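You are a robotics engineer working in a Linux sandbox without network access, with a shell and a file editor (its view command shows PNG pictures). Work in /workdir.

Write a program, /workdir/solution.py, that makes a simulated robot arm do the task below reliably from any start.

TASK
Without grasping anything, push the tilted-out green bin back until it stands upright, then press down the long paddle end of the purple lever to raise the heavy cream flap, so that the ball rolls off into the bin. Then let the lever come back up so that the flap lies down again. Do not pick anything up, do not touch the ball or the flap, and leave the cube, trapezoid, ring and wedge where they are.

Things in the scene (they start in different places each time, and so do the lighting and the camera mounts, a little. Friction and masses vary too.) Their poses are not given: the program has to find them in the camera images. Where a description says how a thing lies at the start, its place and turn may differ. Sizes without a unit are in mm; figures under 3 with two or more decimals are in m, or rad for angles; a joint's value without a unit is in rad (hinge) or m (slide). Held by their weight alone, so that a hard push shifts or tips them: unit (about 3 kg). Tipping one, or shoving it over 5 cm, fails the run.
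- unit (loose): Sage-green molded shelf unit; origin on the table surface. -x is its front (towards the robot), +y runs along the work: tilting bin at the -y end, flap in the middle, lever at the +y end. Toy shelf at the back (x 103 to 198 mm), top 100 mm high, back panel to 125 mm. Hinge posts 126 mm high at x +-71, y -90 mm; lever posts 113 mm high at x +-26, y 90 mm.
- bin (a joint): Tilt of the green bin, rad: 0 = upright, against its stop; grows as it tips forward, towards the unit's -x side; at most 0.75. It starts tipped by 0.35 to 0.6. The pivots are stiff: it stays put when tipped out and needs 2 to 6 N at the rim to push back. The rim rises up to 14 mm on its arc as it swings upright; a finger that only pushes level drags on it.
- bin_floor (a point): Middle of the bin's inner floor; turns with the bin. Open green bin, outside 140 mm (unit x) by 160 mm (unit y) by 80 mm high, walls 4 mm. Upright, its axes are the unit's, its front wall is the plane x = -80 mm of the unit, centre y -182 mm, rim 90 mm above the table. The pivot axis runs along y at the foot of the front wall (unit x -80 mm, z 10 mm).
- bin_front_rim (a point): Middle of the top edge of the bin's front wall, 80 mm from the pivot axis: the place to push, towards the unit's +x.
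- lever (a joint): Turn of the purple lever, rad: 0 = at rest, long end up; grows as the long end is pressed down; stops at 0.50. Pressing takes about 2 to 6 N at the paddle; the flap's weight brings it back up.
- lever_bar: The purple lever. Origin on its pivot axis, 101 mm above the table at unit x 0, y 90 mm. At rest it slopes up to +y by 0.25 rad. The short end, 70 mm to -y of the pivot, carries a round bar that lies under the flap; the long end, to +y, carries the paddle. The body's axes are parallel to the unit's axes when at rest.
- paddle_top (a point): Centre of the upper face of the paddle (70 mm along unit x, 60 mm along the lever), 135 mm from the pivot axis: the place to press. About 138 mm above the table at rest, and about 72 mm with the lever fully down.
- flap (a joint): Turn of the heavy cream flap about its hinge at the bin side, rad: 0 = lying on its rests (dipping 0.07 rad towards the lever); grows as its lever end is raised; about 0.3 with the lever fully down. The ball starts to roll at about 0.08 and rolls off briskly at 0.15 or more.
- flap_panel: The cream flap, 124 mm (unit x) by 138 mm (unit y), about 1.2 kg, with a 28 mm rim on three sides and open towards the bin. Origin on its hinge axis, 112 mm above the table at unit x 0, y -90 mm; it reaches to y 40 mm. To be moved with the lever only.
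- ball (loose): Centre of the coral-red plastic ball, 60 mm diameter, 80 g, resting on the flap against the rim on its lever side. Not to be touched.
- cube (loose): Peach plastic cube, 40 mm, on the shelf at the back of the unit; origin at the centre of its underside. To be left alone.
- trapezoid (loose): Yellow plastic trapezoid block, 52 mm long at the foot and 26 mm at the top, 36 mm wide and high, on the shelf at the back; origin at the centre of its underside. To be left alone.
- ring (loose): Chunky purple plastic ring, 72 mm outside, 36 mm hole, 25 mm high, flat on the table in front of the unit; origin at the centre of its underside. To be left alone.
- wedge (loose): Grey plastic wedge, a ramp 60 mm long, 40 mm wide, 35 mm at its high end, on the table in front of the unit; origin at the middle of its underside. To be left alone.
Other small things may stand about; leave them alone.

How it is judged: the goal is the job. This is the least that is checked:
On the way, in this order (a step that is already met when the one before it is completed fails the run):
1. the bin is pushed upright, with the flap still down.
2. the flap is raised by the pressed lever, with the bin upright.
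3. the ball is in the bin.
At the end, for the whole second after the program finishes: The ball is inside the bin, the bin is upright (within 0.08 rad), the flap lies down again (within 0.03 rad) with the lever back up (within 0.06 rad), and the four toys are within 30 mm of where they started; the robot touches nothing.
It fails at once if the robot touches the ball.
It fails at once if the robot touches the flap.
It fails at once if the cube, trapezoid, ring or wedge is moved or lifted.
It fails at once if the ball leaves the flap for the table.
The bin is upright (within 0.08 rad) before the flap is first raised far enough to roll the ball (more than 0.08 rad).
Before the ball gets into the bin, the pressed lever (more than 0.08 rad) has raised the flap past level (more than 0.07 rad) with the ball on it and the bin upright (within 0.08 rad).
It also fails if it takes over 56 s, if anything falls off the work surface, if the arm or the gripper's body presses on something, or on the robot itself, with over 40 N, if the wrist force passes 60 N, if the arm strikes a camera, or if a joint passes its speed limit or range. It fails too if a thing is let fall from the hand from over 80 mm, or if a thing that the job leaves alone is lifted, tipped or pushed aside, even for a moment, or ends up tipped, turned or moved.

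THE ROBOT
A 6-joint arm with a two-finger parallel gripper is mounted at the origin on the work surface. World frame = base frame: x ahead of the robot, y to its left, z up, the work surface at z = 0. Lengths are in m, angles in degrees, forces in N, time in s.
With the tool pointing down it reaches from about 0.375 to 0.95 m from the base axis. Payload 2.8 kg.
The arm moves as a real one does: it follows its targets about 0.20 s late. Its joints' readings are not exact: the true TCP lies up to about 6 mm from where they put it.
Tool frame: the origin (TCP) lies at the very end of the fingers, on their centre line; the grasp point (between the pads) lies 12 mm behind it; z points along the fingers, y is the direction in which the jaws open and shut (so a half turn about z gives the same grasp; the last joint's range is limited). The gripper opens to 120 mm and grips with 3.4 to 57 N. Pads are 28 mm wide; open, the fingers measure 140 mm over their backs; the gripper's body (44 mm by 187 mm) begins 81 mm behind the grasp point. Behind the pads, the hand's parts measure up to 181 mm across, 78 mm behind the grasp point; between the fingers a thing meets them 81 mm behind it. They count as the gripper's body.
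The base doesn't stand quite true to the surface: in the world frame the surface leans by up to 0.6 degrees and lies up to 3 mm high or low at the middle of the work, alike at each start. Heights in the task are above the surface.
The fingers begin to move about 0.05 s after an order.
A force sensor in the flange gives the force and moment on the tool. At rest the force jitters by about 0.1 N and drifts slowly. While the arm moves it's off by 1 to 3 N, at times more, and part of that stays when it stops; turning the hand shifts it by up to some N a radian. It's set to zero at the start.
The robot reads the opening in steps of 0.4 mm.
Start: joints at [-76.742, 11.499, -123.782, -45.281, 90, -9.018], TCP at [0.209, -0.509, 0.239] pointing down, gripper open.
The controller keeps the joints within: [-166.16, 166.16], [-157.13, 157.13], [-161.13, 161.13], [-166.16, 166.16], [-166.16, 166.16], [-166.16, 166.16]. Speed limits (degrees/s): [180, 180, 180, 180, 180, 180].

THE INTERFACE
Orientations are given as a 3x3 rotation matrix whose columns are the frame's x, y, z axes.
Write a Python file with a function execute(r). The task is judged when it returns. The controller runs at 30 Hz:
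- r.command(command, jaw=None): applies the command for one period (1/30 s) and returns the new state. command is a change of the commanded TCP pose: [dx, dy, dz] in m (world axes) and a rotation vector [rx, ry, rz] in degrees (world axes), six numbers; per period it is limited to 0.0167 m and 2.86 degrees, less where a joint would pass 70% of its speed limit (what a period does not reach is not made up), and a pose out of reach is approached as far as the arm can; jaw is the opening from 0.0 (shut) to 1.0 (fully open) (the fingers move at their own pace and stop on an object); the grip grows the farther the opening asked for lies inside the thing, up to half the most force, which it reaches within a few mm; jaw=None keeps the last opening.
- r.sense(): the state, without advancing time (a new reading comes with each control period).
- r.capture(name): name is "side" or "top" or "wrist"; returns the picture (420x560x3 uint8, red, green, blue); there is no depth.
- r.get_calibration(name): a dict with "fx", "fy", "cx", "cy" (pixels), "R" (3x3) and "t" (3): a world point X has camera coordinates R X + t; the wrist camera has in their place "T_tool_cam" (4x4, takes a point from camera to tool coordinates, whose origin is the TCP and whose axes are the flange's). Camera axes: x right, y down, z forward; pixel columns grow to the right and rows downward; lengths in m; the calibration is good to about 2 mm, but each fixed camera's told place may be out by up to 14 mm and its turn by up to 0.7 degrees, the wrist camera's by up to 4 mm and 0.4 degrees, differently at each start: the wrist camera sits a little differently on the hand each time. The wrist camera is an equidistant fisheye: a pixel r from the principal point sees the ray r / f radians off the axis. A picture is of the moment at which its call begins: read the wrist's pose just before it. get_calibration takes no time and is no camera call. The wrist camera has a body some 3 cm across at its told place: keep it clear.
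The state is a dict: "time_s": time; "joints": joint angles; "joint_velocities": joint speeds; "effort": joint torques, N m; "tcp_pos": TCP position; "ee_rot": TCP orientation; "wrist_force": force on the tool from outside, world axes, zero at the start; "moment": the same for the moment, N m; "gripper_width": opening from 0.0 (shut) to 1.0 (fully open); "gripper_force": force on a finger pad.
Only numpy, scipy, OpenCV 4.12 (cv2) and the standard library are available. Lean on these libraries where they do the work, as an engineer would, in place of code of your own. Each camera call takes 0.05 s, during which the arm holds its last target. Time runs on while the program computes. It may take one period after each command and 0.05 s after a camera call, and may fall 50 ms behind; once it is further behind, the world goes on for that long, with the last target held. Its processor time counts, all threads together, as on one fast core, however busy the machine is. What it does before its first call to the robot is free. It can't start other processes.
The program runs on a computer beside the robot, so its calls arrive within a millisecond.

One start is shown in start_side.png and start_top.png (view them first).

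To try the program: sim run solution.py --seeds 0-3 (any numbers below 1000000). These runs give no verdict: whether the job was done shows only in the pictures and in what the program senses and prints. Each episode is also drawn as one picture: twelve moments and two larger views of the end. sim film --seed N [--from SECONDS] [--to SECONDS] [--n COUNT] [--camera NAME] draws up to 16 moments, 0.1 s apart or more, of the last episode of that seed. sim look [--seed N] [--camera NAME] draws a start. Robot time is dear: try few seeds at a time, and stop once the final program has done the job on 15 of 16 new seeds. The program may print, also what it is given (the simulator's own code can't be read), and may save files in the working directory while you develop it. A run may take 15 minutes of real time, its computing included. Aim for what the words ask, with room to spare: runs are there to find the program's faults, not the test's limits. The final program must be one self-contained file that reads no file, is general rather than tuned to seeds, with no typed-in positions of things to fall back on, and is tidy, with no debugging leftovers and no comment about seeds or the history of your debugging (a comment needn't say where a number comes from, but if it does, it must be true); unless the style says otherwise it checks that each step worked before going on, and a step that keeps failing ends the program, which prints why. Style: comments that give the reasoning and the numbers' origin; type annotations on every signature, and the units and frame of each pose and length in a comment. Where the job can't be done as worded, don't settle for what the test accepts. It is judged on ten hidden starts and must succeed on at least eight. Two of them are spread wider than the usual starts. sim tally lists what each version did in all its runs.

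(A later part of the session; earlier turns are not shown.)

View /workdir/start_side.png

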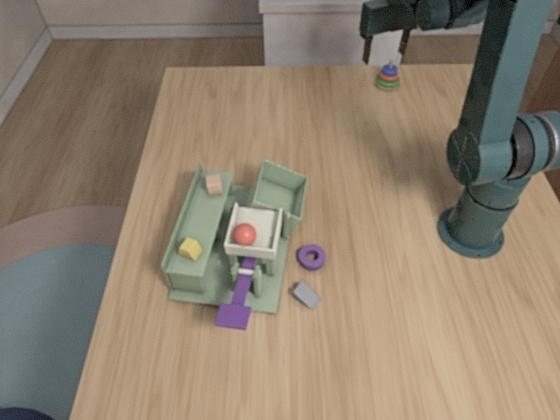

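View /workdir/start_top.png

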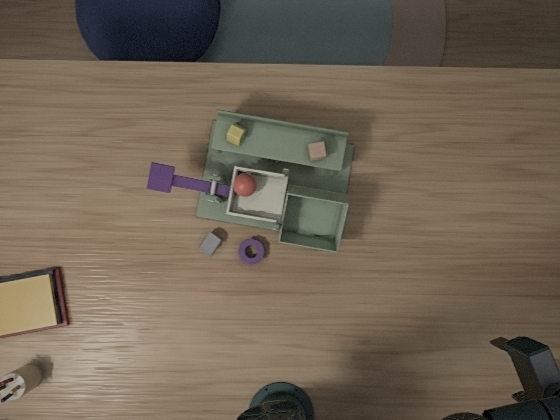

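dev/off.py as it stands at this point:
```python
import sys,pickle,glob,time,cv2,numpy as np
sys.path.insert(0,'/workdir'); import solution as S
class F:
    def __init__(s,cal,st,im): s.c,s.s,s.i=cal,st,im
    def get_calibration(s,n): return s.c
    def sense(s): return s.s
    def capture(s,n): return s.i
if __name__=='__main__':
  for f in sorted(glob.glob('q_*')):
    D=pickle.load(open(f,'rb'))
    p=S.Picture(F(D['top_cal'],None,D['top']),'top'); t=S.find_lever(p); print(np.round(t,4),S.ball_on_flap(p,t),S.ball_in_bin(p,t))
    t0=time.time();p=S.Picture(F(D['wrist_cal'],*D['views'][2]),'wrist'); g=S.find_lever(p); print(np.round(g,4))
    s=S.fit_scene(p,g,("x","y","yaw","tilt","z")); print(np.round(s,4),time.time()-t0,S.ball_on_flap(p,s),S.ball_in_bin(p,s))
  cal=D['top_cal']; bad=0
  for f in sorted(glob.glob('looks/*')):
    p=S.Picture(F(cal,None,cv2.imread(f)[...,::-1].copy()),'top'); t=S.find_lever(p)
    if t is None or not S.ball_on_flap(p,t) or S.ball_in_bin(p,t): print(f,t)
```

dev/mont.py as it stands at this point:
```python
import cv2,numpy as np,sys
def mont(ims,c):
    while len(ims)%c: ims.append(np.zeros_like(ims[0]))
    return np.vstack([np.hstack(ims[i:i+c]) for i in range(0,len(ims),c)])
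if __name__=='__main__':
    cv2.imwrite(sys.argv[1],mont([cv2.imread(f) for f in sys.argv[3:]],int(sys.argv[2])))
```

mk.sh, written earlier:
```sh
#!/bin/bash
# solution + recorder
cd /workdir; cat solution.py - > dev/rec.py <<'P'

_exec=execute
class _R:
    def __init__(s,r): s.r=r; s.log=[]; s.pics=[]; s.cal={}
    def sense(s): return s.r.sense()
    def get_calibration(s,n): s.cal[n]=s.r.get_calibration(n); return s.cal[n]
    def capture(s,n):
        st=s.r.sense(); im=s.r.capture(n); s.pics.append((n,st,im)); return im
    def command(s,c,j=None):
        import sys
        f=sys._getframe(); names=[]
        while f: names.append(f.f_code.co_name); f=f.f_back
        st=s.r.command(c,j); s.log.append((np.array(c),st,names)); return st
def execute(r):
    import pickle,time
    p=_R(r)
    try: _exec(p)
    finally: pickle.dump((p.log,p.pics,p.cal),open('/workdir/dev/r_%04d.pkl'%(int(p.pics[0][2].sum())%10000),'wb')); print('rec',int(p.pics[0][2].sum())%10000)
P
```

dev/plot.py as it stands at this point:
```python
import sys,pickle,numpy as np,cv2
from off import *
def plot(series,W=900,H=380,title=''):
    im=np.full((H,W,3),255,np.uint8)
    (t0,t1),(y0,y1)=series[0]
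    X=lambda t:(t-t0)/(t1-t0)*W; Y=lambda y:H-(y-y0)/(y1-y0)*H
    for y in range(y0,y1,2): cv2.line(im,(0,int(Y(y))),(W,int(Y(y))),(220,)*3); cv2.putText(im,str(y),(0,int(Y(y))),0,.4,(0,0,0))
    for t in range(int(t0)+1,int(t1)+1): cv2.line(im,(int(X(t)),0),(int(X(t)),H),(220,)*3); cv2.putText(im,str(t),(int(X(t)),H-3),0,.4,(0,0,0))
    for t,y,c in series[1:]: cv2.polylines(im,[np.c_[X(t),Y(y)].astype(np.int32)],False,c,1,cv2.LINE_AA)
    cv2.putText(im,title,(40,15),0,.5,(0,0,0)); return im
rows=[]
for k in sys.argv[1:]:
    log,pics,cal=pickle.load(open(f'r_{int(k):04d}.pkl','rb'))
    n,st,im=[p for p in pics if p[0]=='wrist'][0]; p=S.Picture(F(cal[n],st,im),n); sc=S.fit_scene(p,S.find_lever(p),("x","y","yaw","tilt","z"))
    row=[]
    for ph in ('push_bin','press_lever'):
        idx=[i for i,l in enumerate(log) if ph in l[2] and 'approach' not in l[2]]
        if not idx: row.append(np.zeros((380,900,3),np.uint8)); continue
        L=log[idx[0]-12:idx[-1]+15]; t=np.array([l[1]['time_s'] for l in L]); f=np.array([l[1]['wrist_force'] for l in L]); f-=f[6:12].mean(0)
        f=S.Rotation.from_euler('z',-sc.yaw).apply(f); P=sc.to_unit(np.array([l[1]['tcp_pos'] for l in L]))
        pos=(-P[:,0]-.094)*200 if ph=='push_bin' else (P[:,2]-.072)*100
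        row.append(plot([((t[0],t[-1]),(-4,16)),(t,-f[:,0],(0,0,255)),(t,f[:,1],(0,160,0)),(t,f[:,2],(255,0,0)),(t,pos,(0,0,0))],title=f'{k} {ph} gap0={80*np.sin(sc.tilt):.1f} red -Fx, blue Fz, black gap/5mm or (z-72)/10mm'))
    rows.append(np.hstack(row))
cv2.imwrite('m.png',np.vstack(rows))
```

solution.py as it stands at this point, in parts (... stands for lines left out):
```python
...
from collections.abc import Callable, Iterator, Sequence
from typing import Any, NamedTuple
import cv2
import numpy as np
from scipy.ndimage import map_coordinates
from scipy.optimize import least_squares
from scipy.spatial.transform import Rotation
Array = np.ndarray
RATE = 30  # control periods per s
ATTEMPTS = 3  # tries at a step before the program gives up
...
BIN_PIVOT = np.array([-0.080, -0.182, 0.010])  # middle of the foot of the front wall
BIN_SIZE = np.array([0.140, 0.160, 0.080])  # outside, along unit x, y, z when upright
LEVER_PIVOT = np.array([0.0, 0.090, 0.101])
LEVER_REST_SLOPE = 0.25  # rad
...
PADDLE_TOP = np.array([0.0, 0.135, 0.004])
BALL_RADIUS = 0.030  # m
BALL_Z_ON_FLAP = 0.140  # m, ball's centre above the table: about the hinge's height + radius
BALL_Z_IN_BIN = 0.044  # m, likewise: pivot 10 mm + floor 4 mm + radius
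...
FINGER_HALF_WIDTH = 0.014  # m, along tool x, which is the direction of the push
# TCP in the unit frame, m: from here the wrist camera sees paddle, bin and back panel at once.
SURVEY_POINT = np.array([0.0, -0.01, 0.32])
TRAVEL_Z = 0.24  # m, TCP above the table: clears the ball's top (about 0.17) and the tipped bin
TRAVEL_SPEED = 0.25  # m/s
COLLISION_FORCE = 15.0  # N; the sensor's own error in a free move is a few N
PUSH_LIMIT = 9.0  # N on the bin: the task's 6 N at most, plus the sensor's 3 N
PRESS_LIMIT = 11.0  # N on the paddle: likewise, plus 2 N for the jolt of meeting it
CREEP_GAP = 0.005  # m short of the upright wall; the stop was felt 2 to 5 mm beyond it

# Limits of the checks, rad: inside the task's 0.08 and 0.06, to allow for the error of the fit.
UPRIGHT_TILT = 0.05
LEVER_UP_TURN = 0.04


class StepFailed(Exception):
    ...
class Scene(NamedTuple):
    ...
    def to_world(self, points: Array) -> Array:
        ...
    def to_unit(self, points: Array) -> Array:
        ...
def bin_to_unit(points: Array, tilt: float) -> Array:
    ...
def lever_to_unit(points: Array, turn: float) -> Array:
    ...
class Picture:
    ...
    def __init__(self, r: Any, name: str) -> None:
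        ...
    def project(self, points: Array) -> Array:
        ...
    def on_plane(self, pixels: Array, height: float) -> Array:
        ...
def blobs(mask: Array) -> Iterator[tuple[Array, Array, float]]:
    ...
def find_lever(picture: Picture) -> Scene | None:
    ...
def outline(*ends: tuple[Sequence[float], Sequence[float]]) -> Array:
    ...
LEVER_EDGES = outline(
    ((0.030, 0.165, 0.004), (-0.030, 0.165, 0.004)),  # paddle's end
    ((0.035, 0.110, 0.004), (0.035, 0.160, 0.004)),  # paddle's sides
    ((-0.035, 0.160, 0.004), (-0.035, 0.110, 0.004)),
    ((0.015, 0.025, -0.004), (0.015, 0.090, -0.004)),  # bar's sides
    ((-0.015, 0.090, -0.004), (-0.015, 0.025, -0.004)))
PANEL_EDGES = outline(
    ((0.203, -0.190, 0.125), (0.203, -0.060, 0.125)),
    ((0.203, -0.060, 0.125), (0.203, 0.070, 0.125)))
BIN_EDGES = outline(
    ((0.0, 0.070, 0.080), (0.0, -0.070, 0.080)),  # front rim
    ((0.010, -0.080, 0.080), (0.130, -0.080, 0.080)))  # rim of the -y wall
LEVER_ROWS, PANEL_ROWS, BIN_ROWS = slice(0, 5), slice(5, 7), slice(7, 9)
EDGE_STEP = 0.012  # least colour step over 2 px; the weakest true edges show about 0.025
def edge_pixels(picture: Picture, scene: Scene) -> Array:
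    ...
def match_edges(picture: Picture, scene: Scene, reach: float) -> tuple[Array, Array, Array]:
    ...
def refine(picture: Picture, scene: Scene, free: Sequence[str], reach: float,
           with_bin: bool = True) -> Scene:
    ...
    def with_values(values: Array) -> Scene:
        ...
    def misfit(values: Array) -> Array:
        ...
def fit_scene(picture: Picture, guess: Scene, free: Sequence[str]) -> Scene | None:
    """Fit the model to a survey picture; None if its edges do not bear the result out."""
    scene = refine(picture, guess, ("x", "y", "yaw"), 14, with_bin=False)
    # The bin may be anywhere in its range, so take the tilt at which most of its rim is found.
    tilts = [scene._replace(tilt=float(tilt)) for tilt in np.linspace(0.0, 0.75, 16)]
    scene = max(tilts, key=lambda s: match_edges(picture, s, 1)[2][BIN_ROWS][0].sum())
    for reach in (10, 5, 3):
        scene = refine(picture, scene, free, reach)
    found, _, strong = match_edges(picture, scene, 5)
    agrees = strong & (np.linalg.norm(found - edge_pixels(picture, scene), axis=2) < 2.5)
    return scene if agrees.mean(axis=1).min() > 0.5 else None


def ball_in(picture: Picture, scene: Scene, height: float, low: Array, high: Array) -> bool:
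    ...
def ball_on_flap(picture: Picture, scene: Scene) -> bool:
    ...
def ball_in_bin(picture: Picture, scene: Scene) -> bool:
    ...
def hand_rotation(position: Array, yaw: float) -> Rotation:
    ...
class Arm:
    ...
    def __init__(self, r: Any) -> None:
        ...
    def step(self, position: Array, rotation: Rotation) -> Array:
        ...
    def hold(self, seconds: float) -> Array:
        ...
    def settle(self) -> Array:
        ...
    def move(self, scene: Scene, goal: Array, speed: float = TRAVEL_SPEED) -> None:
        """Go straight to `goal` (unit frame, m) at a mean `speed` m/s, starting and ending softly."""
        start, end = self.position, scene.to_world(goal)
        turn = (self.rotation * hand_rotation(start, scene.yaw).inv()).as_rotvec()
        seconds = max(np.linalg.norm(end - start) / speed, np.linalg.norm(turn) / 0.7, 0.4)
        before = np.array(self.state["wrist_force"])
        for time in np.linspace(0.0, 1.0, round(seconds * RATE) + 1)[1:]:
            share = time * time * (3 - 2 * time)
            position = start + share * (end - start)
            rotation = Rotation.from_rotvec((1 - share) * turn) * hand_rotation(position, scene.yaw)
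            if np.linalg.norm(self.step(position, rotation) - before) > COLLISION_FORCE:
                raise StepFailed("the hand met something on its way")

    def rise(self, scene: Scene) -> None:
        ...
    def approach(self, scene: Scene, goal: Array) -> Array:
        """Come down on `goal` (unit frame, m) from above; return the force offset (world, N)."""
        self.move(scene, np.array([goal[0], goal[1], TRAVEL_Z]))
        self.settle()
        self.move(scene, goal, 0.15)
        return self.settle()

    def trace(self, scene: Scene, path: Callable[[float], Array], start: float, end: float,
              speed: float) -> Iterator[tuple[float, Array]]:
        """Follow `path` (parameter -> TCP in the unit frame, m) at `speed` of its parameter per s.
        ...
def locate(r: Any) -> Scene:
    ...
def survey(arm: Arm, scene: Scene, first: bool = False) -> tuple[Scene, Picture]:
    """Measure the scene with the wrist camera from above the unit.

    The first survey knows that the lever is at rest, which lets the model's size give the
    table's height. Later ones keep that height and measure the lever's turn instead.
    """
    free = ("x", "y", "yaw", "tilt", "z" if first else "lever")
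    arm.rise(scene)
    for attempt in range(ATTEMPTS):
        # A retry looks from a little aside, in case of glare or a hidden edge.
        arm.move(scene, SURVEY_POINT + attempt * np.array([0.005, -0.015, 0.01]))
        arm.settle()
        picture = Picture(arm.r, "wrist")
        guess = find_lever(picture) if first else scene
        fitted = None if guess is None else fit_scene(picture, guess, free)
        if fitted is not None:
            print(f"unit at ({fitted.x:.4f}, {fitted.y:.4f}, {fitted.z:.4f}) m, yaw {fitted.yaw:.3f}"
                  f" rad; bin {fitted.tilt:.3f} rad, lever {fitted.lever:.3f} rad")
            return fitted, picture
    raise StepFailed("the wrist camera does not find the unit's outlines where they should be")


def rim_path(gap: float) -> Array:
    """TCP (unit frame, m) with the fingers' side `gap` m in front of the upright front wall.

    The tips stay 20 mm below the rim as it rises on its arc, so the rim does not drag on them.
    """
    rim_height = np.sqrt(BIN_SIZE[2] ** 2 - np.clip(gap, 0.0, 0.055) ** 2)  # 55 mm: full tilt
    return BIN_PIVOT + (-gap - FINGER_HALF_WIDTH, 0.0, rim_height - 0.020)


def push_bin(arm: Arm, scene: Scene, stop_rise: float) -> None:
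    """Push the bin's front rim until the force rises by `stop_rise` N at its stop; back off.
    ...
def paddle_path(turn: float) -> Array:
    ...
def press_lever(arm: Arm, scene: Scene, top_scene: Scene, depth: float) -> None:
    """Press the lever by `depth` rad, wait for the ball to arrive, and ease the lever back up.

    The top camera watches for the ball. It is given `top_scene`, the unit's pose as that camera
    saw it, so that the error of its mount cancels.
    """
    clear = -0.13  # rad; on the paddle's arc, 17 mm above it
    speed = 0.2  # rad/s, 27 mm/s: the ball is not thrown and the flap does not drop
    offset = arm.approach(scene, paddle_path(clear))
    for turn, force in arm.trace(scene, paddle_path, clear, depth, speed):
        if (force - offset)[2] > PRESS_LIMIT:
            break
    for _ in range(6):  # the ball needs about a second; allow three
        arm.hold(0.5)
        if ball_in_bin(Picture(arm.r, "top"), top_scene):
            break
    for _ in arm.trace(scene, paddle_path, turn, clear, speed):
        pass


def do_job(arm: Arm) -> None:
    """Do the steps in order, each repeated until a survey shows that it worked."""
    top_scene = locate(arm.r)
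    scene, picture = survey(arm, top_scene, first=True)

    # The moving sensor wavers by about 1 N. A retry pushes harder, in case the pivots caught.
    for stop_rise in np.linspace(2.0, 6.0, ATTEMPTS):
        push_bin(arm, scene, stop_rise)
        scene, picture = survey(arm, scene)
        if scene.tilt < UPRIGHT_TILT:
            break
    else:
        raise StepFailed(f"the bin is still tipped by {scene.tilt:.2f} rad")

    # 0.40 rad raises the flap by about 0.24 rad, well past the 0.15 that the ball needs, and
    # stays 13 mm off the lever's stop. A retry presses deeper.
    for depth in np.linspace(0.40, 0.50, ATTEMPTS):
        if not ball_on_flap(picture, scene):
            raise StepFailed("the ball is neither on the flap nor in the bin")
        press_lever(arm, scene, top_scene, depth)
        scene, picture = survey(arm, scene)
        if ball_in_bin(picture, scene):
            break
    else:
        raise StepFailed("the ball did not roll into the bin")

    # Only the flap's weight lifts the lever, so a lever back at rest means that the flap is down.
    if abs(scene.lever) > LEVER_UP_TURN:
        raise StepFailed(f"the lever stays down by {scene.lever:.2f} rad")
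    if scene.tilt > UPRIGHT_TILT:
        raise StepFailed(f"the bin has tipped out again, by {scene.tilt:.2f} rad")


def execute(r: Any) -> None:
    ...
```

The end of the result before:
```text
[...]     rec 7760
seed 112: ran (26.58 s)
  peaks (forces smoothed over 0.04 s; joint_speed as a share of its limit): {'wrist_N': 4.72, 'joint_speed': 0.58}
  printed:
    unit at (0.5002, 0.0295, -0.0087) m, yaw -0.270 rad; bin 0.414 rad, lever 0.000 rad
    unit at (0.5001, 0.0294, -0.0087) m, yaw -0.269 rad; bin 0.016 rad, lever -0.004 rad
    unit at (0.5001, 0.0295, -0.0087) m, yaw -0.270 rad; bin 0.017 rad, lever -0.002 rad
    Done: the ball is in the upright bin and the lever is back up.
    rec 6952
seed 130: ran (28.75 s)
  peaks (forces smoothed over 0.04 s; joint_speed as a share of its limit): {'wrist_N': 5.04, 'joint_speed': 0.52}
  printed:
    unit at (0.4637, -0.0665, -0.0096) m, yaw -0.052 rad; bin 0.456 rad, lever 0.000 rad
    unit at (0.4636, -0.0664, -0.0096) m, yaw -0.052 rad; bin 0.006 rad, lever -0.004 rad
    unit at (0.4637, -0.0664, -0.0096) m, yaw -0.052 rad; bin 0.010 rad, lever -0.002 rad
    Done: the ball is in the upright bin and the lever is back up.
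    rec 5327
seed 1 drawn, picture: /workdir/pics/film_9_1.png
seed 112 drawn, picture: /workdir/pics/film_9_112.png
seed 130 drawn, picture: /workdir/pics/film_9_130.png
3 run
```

```bash
cd /workdir/dev; python3 plot.py 7760 6952 5327; python3 -c "
import pickle,numpy as np
for k in (7760,6952,5327):
    log,_,_=pickle.load(open(f'r_{k:04d}.pkl','rb')); q=np.array([l[1]['joints'] for l in log]); P=np.array([l[1]['tcp_pos'] for l in log]); print(q.min(0).round(),q.max(0).round(),np.hypot(P[:,0],P[:,1]).min())"; cd ..; sim film --seed 112 --from 6 --to 13 --n 12 --camera side
```

View /workdir/dev/m.png

```text
[ -77.  -12. -146.  -97.   90.  -91.] [  14.   41. -124.  -30.   91.   -1.] 0.4286555246829169
[ -77.  -15. -153.  -92.   87.  -61.] [  16.   39. -115.  -23.   91.   31.] 0.32928133180658836
[ -77.  -11. -153. -102.   90.  -74.] [   9.   41. -124.  -31.   91.   11.] 0.3868268092103935
picture: /workdir/pics/part_0_112.png
```

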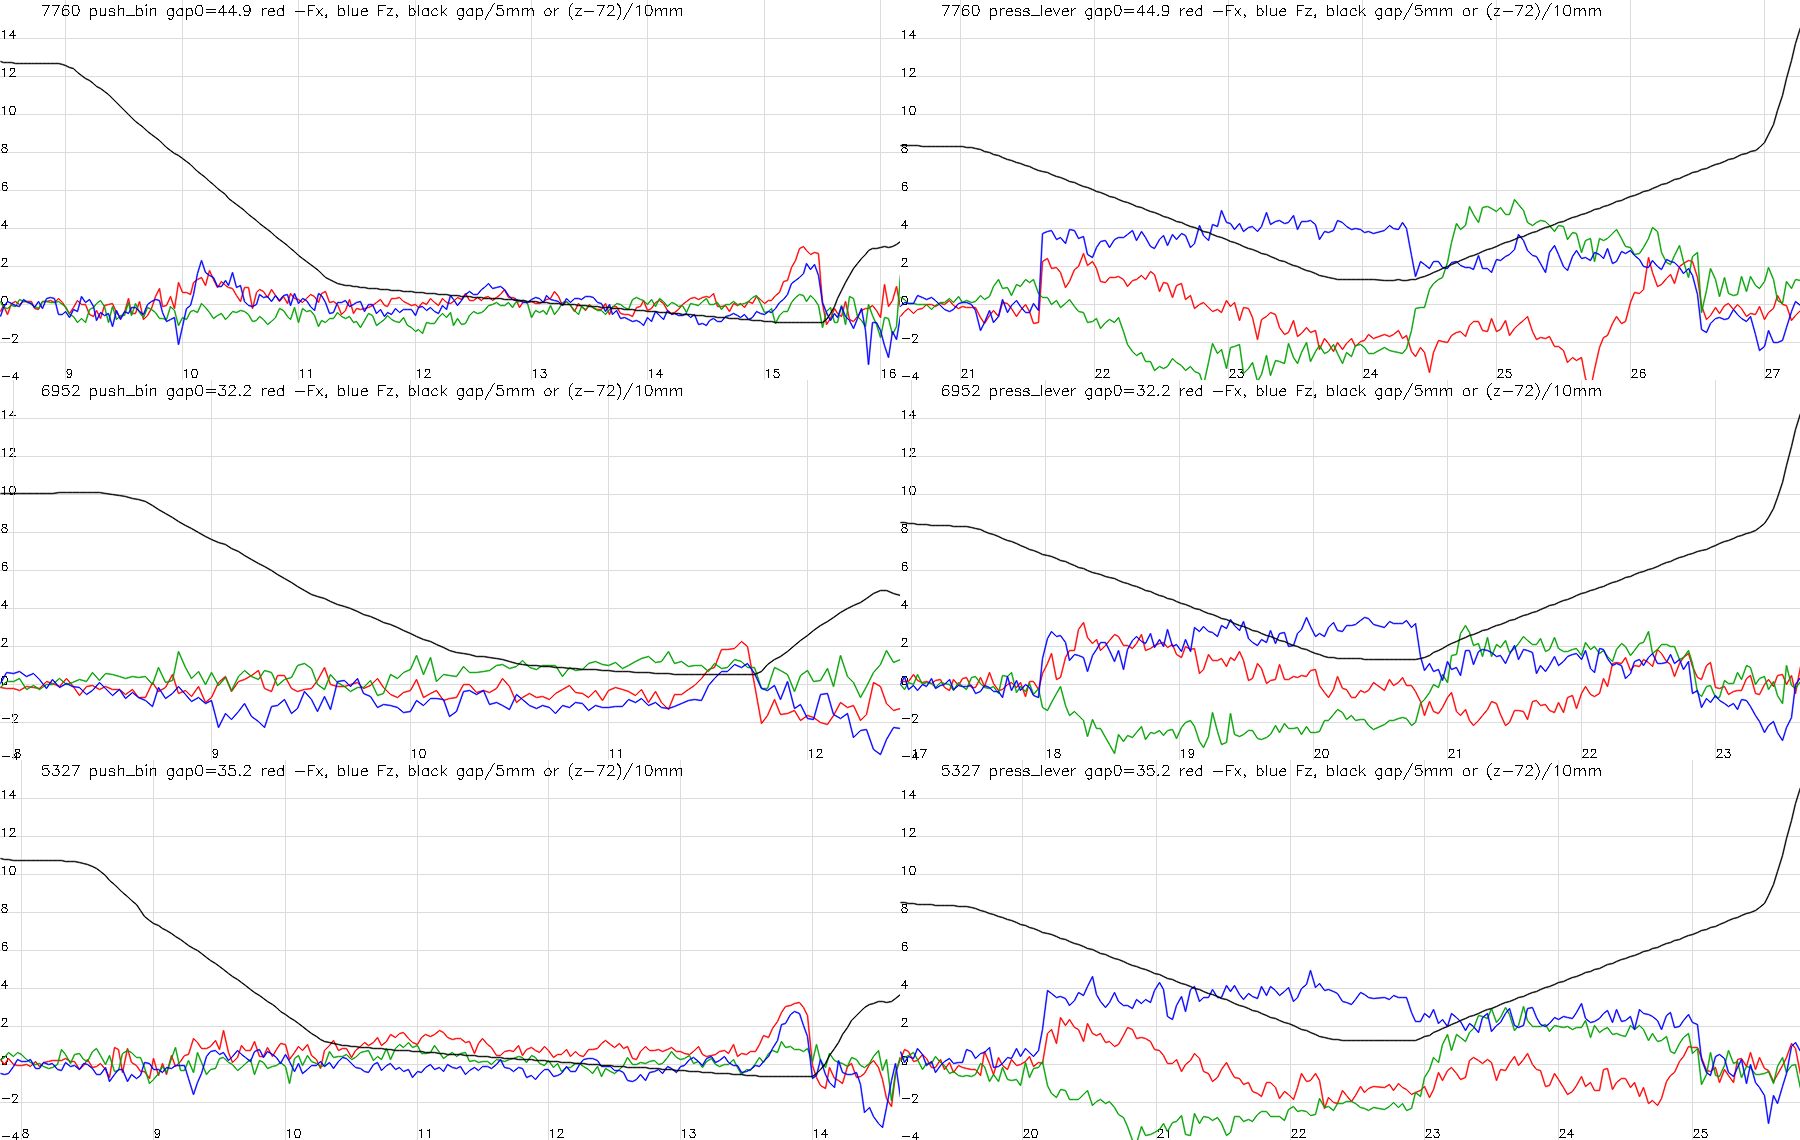

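View /workdir/pics/part_0_112.png

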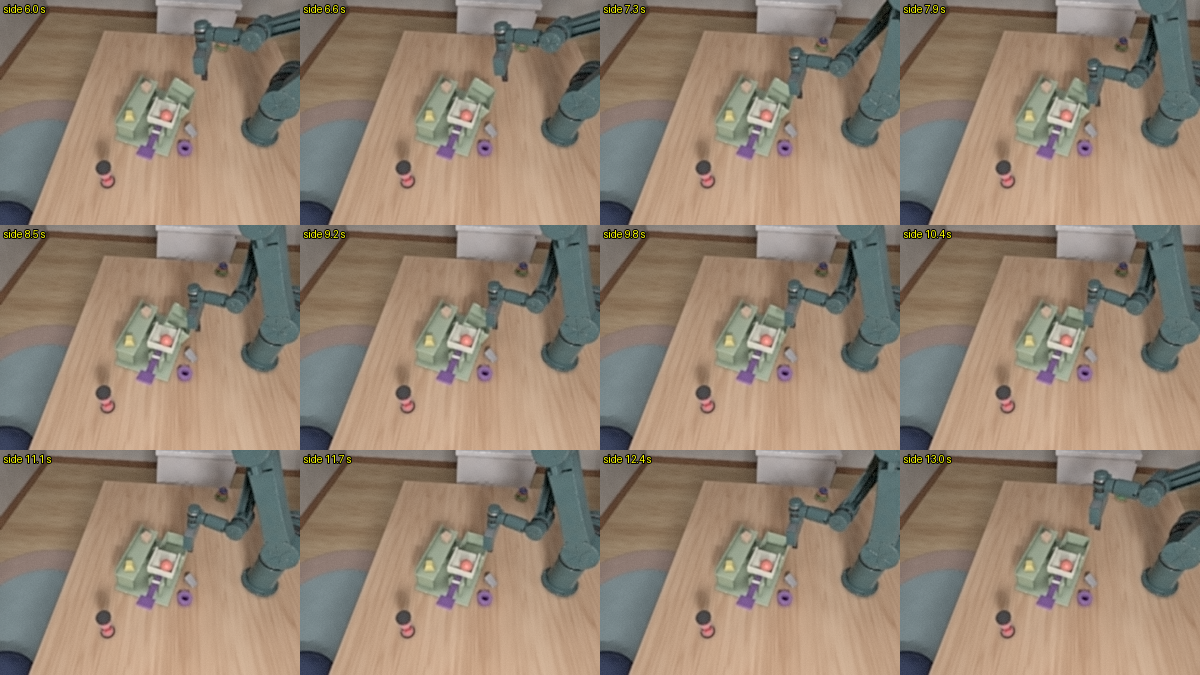

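```bash
cd /workdir; python3 - <<'E'
s=open('solution.py').read()
def rep(a,b):
    global s
    assert s.count(a)==1,a
    s=s.replace(a,b)
rep('''CREEP_GAP = 0.005  # m short of the upright wall; the stop was felt 2 to 5 mm beyond it
''','''# Where the push slows down, m short of the upright wall. Pose errors and a leaning hand make
# the stop come up to about 5 mm sooner or later than planned.
CREEP_GAP = 0.008
''')
rep('''    The tips stay 20 mm below the rim as it rises on its arc, so the rim does not drag on them.
''','''    The tips stay 20 mm below the rim as it rises on its arc, so the rim does not drag on them.
    They push 20 mm off its middle, which keeps the 187 mm wide hand wholly beside the flap.
''')
rep("(-gap - FINGER_HALF_WIDTH, 0.0, rim","(-gap - FINGER_HALF_WIDTH, -0.020, rim")
rep('''        self.move(scene, goal, 0.15)
        return self.settle()
''','''        self.move(scene, goal, 0.15)
        offset = self.settle()
        if np.linalg.norm(self.position - scene.to_world(goal)) > 0.008:  # m; it settles within 2 mm
            raise StepFailed("the arm does not reach the place where it has to push")
        return offset
''')
rep('''    return scene if agrees.mean(axis=1).min() > 0.5 else None
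''','''    share = agrees.mean(axis=1)
    # Near the table's far edge, part of the panel is seen against the floor and shows no step.
    borne_out = min(*share[LEVER_ROWS], *share[BIN_ROWS]) > 0.5 and share[PANEL_ROWS].mean() > 0.3
    return scene if borne_out else None
''')
rep("abs(scene.lever) >","scene.lever >")
rep("# the ball needs about a second; allow three","# 3 s, ample for the ball's 0.1 m run")
rep("{fitted.x:.4f}, {fitted.y:.4f}, {fitted.z:.4f}","{fitted.x:.3f}, {fitted.y:.3f}, {fitted.z:.3f}")
rep('''    """Go straight to `goal` (unit frame, m) at a mean `speed` m/s, starting and ending softly."""''','''    """Go straight to `goal` (unit frame, m) at a mean `speed` m/s, easing in and out."""''')
rep("> 0.008:  # m; it settles within 2 mm","> 0.008:  # m")
open('solution.py','w').write(s)
E
awk 'length>100' solution.py; dev/mk.sh; sim run dev/rec.py --seeds 138,157
```

```text
            print(f"unit at ({fitted.x:.3f}, {fitted.y:.3f}, {fitted.z:.3f}) m, yaw {fitted.yaw:.3f}"
seed 138: ran (29.32 s)
  peaks (forces smoothed over 0.04 s; joint_speed as a share of its limit): {'wrist_N': 7.49, 'joint_speed': 0.33}
  printed:
    unit at (0.646, -0.023, -0.008) m, yaw 0.240 rad; bin 0.349 rad, lever 0.000 rad
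    unit at (0.646, -0.024, -0.008) m, yaw 0.239 rad; bin -0.031 rad, lever -0.015 rad
    unit at (0.646, -0.023, -0.008) m, yaw 0.239 rad; bin 0.003 rad, lever -0.003 rad
    Done: the ball is in the upright bin and the lever is back up.
    rec 5664
seed 157: ran (28.88 s)
  peaks (forces smoothed over 0.04 s; joint_speed as a share of its limit): {'wrist_N': 6.5, 'joint_speed': 0.37}
  printed:
    unit at (0.628, -0.006, -0.008) m, yaw -0.178 rad; bin 0.357 rad, lever 0.000 rad
    unit at (0.628, -0.007, -0.008) m, yaw -0.177 rad; bin -0.021 rad, lever -0.007 rad
    unit at (0.628, -0.006, -0.008) m, yaw -0.177 rad; bin 0.010 rad, lever 0.004 rad
    Done: the ball is in the upright bin and the lever is back up.
    rec 1846
seed 138 drawn, picture: /workdir/pics/film_11_138.png
seed 157 drawn, picture: /workdir/pics/film_11_157.png
2 run
```

```bash
cd /workdir/dev; cat > ov.py <<'E'
from off import *
from mont import mont
ims=[]
for k in sys.argv[1:]:
    log,pics,cal=pickle.load(open(f'r_{int(k):04d}.pkl','rb')); sc=None
    for n,st,im in [p for p in pics if p[0]=='wrist']:
        p=S.Picture(F(cal[n],st,im),n)
        sc=S.fit_scene(p,sc or S.find_lever(p),("x","y","yaw","tilt","lever" if sc else "z"))
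        f,nn,strong=S.match_edges(p,sc,5); e=S.edge_pixels(p,sc)
        print(k,np.round(sc,4),np.median(((f-e)*nn).sum(2),axis=1).round(1),strong.mean(1).round(1),np.abs(st['joint_velocities']).max().round(2),sc.to_unit(st['tcp_pos']).round(3))
        o=cv2.resize(im[:300,40:520,::-1],None,fx=1.5,fy=1.5,interpolation=cv2.INTER_CUBIC)
        for q in e.reshape(-1,2): cv2.circle(o,tuple((q*1.5+.75).astype(int)),1,(0,255,255),-1)
        ims.append(o)
cv2.imwrite('m.png',mont(ims,3))
E
python3 ov.py 5664 1846
```

View /workdir/dev/m.png

```text
5664 [ 0.6458 -0.0227 -0.0079  0.2396  0.3489  0.    ] [ 0.3 -0.2 -0.6 -0.2  0.   0.  -0.5 -0.5  0.4] [1. 1. 1. 1. 1. 1. 1. 1. 1.] 0.2 [ 0.005 -0.026  0.335]
5664 [ 0.6463 -0.024  -0.0079  0.2386 -0.0309 -0.0146] [ 0.4 -0.3 -1.  -0.3  0.   0.  -0.5 -0.4  0.6] [1. 1. 1. 1. 1. 1. 1. 1. 1.] 0.15 [-0.    -0.009  0.32 ]
5664 [ 0.6459 -0.0229 -0.0079  0.2393  0.0035 -0.0029] [ 0.2 -0.2 -0.7 -0.2  0.   0.  -0.7 -0.1  0.3] [1. 1. 1. 1. 1. 1. 1. 1. 1.] 0.15 [-0.    -0.011  0.321]
1846 [ 0.6277 -0.0057 -0.0081 -0.1781  0.3573  0.    ] [ 0.2 -0.1 -0.7 -0.4  0.   0.1 -0.3 -0.2  0.2] [1. 1. 1. 1. 1. 1. 1. 1. 1.] 0.2 [ 0.006 -0.03   0.335]
1846 [ 0.6277 -0.0067 -0.0081 -0.1771 -0.0208 -0.0066] [ 0.3 -0.3 -1.1 -0.5  0.   0.1 -0.5 -0.6  0.7] [1. 1. 1. 1. 1. 1. 1. 1. 1.] 0.24 [-0.    -0.009  0.32 ]
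1846 [ 0.6277 -0.0058 -0.0081 -0.177   0.0104  0.0037] [ 0.2 -0.3 -0.9 -0.3  0.   0.2 -0.3 -0.1  0.3] [1. 1. 1. 1. 1. 1. 1. 1. 1.] 0.31 [-0.    -0.011  0.319]
```

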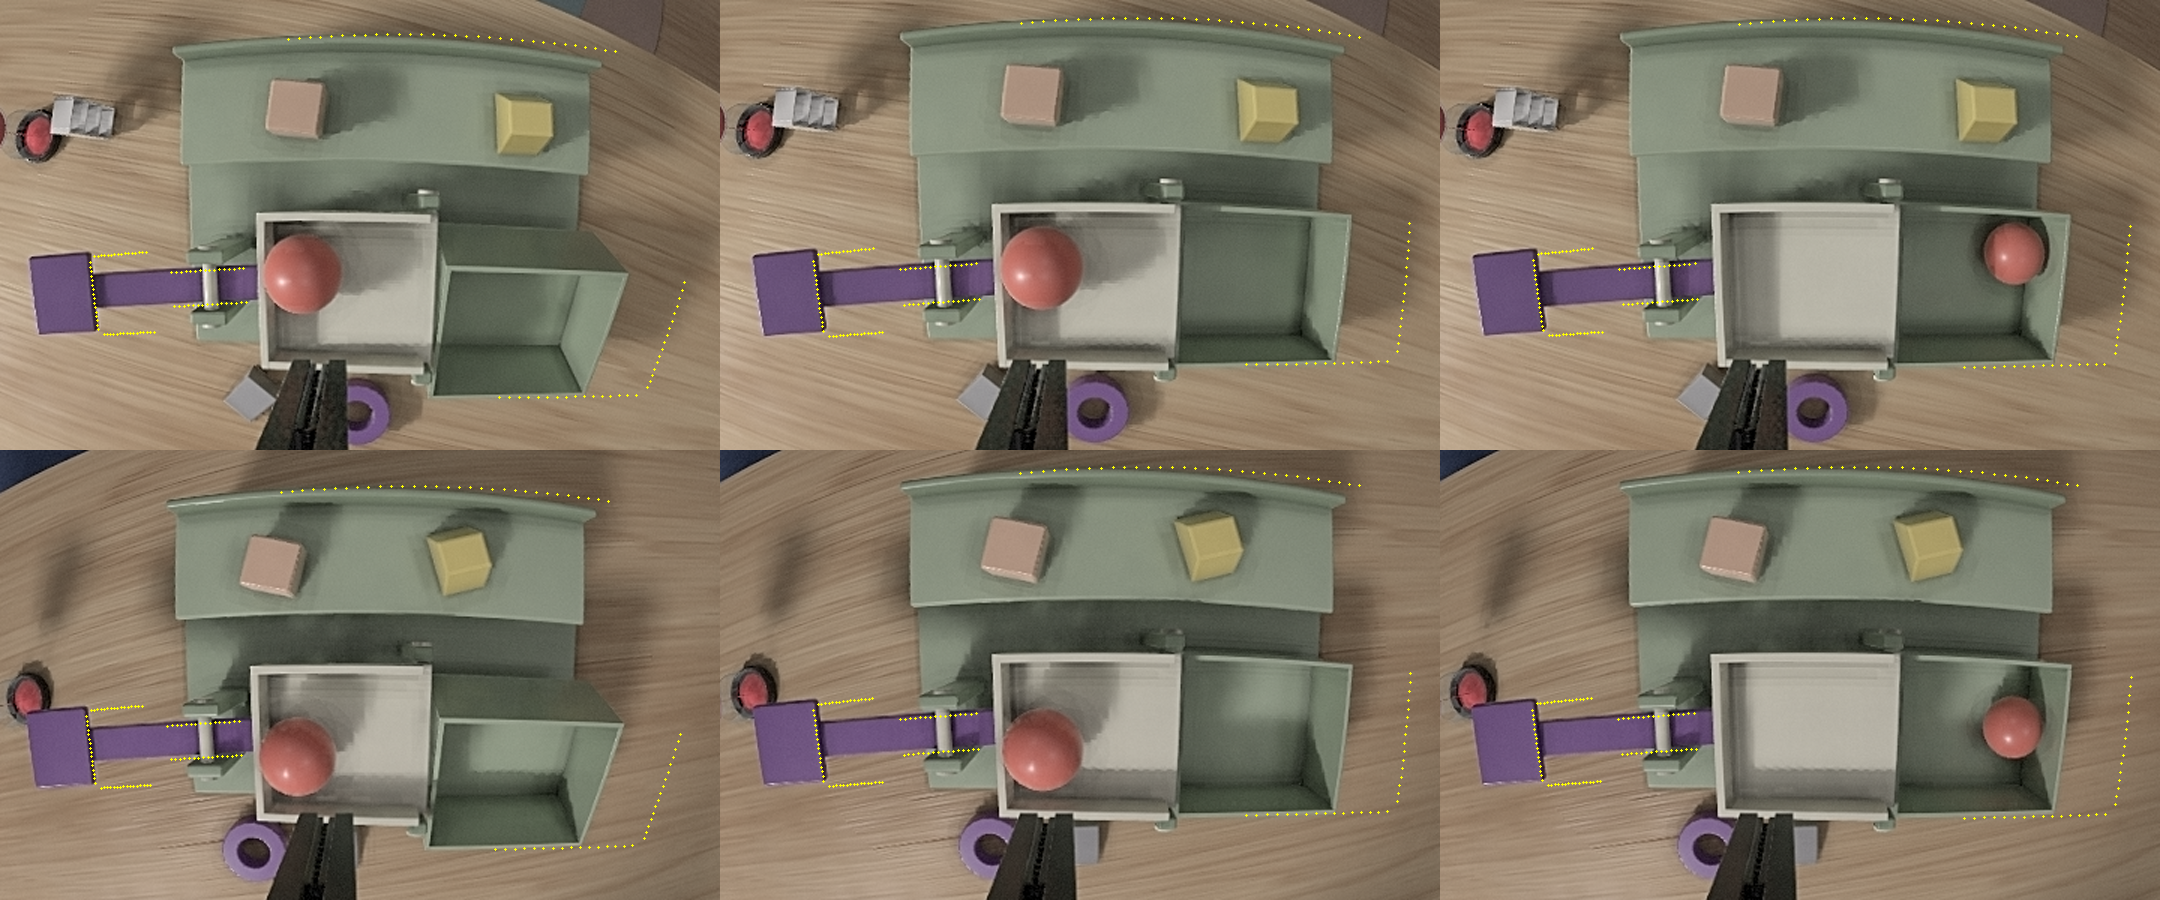

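```bash
cd /workdir/dev; python3 plot.py 5664 1846; cat > z.py <<'E'
from off import *
ims=[]
for k in (5664,1846):
    log,pics,cal=pickle.load(open(f'r_{k:04d}.pkl','rb'))
    for n,st,im in [p for p in pics if p[0]=='wrist'][1:]: ims.append(cv2.resize(im[120:270,325:475,::-1],(450,450),interpolation=cv2.INTER_CUBIC))
cv2.imwrite('m.png',np.vstack([cv2.imread('m.png'),np.hstack(ims)]))
E
python3 z.py
```

View /workdir/dev/m.png

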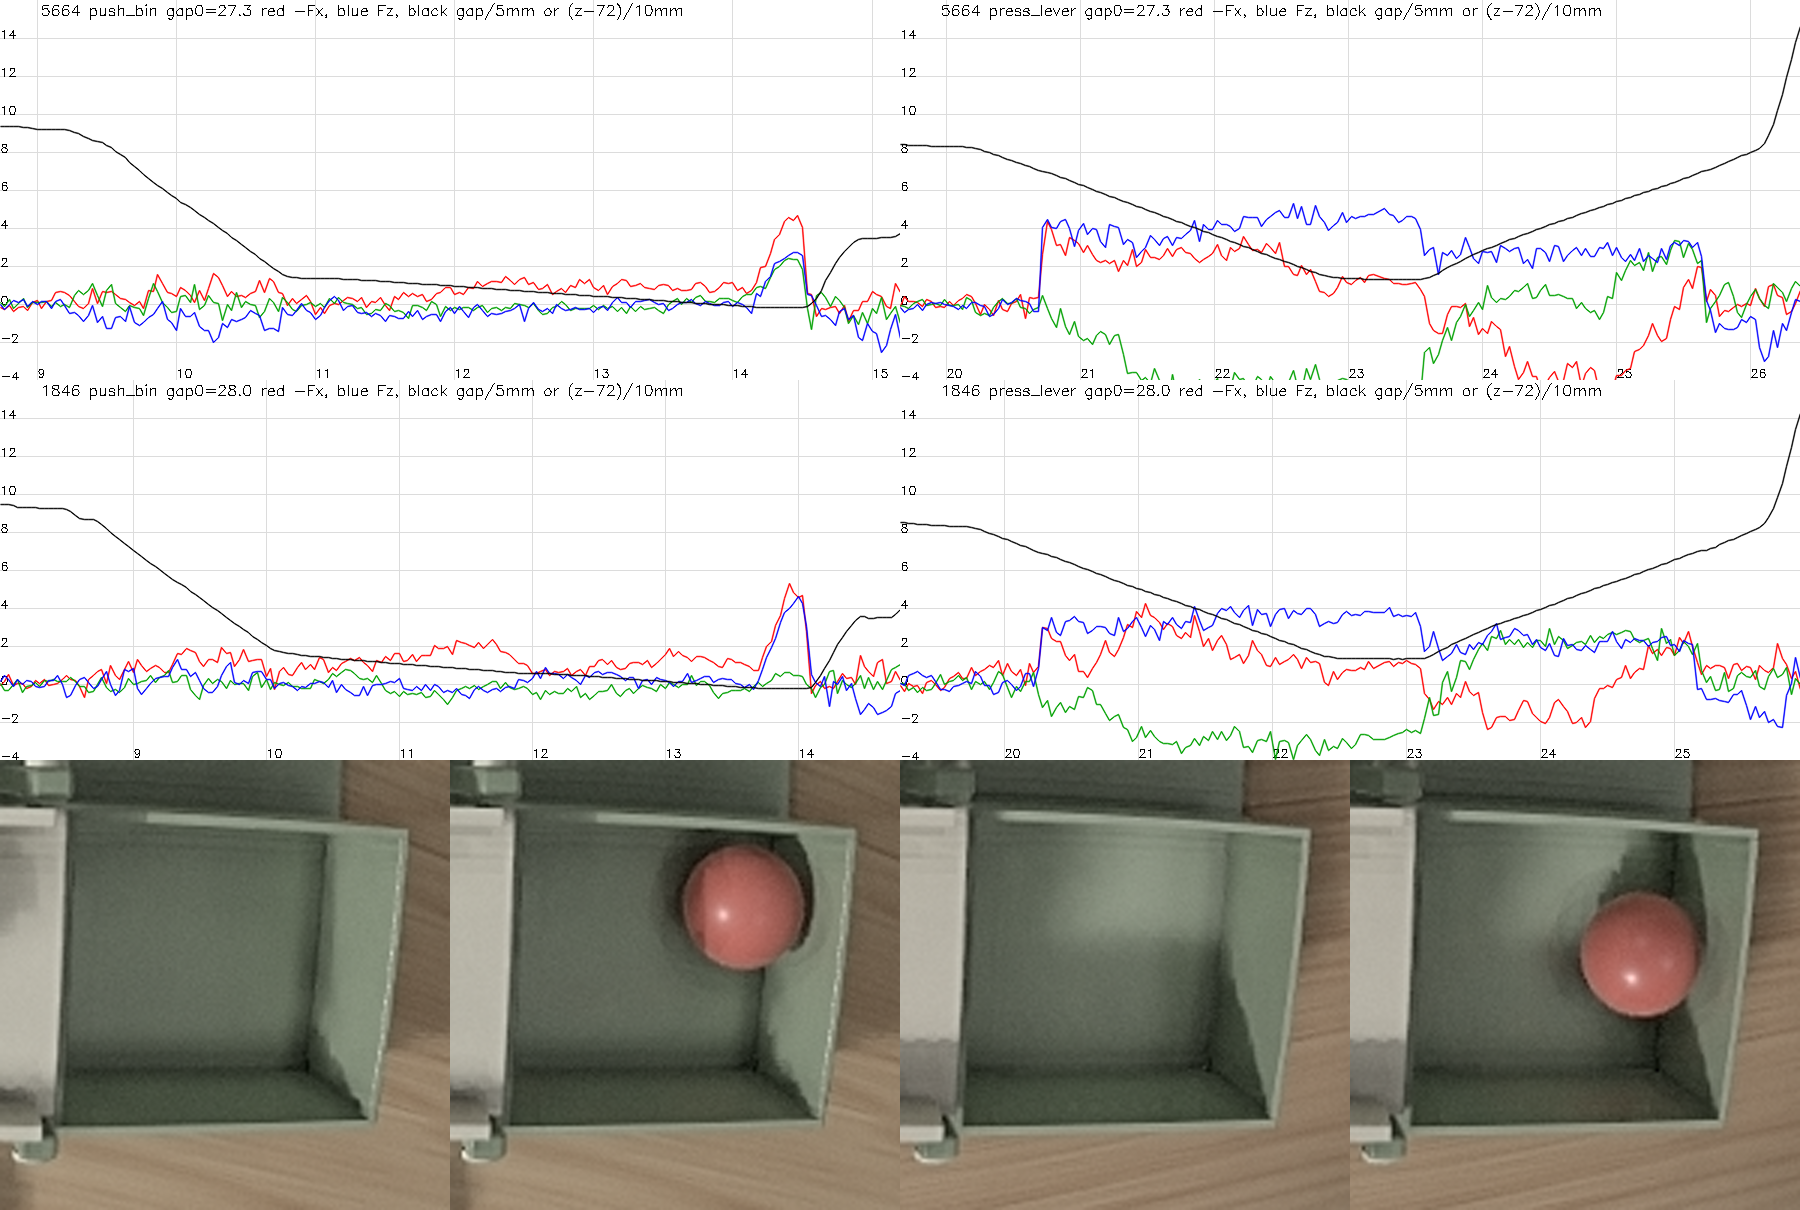

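```bash
cd /workdir/dev; cat > z.py <<'E'
from off import *
np.set_printoptions(suppress=True,precision=3,linewidth=200)
for k in (5664,1846,7760):
    log,pics,cal=pickle.load(open(f'r_{k:04d}.pkl','rb')); sc=None
    for i,(n,st,im) in enumerate([p for p in pics if p[0]=='wrist']):
        p=S.Picture(F(cal[n],st,im),n)
        sc=S.fit_scene(p,sc or S.find_lever(p),("x","y","yaw","tilt","lever" if sc else "z"))
        if not i: continue
        s0=sc._replace(tilt=0.); f,nn,_=S.match_edges(p,s0,5); e=S.edge_pixels(p,s0)
        print(k,round(sc.tilt,3),((f-e)*nn).sum(2)[7].round(1))
        Q=e[7][:,None]+np.arange(-7,6)[None,:,None]*nn[7][:,None]
        print('  g',S.map_coordinates(p.green,[Q[...,1],Q[...,0]],order=1).mean(0)); print('  L',S.map_coordinates(im.mean(2),[Q[...,1],Q[...,0]],order=1).mean(0).round())
E
python3 z.py
```

```text
5664 -0.031 [-1.5 -2.2 -2.2 -1.3 -2.  -2.  -1.7 -2.5 -0.5 -2.3 -2.  -2.  -1.7 -1.7 -2.2 -2.3]
  g [ 0.041  0.041  0.041  0.038  0.029  0.015  0.002 -0.011 -0.024 -0.034 -0.042 -0.046 -0.048]
  L [ 69.  69.  67.  62.  84. 134. 143. 137. 133. 133. 133. 133. 133.]
5664 0.003 [ 0.5 -2.2 -2.   0.   0.3  0.3  0.5 -0.2 -0.2  0.   0.2  0.3  0.5  0.5  0.   0. ]
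  g [ 0.028  0.028  0.029  0.027  0.022  0.012  0.001 -0.011 -0.023 -0.034 -0.041 -0.046 -0.048]
  L [ 69.  68.  66.  63.  79. 134. 140. 133. 132. 131. 131. 131. 131.]
1846 -0.021 [-2.  -0.3 -2.  -1.7 -1.5 -0.5  0.5  0.8 -2.  -1.7 -1.8 -1.5 -2.2 -2.  -2.  -1.8]
  g [ 0.041  0.041  0.041  0.039  0.03   0.016  0.002 -0.011 -0.025 -0.037 -0.046 -0.051 -0.053]
  L [ 67.  66.  65.  61.  69. 129. 144. 140. 128. 126. 126. 126. 126.]
1846 0.01 [ 0.5 -0.3 -2.   0.   0.2  0.3  0.3  0.5  0.8  0.8  1.   0.3  0.5  0.5  0.7  0.8]
  g [ 0.016  0.017  0.019  0.02   0.016  0.008 -0.002 -0.014 -0.027 -0.038 -0.047 -0.051 -0.054]
  L [ 65.  64.  62.  59.  73. 132. 142. 137. 125. 125. 124. 124. 123.]
7760 0.015 [0.7 0.7 1.  1.  1.3 0.5 0.7 0.8 0.8 1.  1.2 0.5 0.5 0.8 0.  0.3]
  g [ 0.02   0.019  0.019  0.018  0.015  0.01   0.002 -0.011 -0.027 -0.041 -0.051 -0.056 -0.059]
  L [131. 133. 134. 134. 137. 143. 139. 126.  89.  87.  91.  92.  93.]
7760 0.015 [0.7 0.7 0.8 1.  1.  1.2 0.5 0.5 0.8 0.8 1.  0.3 0.5 0.5 0.8 0. ]
  g [ 0.017  0.017  0.016  0.015  0.013  0.008  0.    -0.012 -0.029 -0.043 -0.052 -0.058 -0.06 ]
  L [128. 129. 130. 131. 133. 143. 138. 124.  86.  85.  89.  91.  91.]
```

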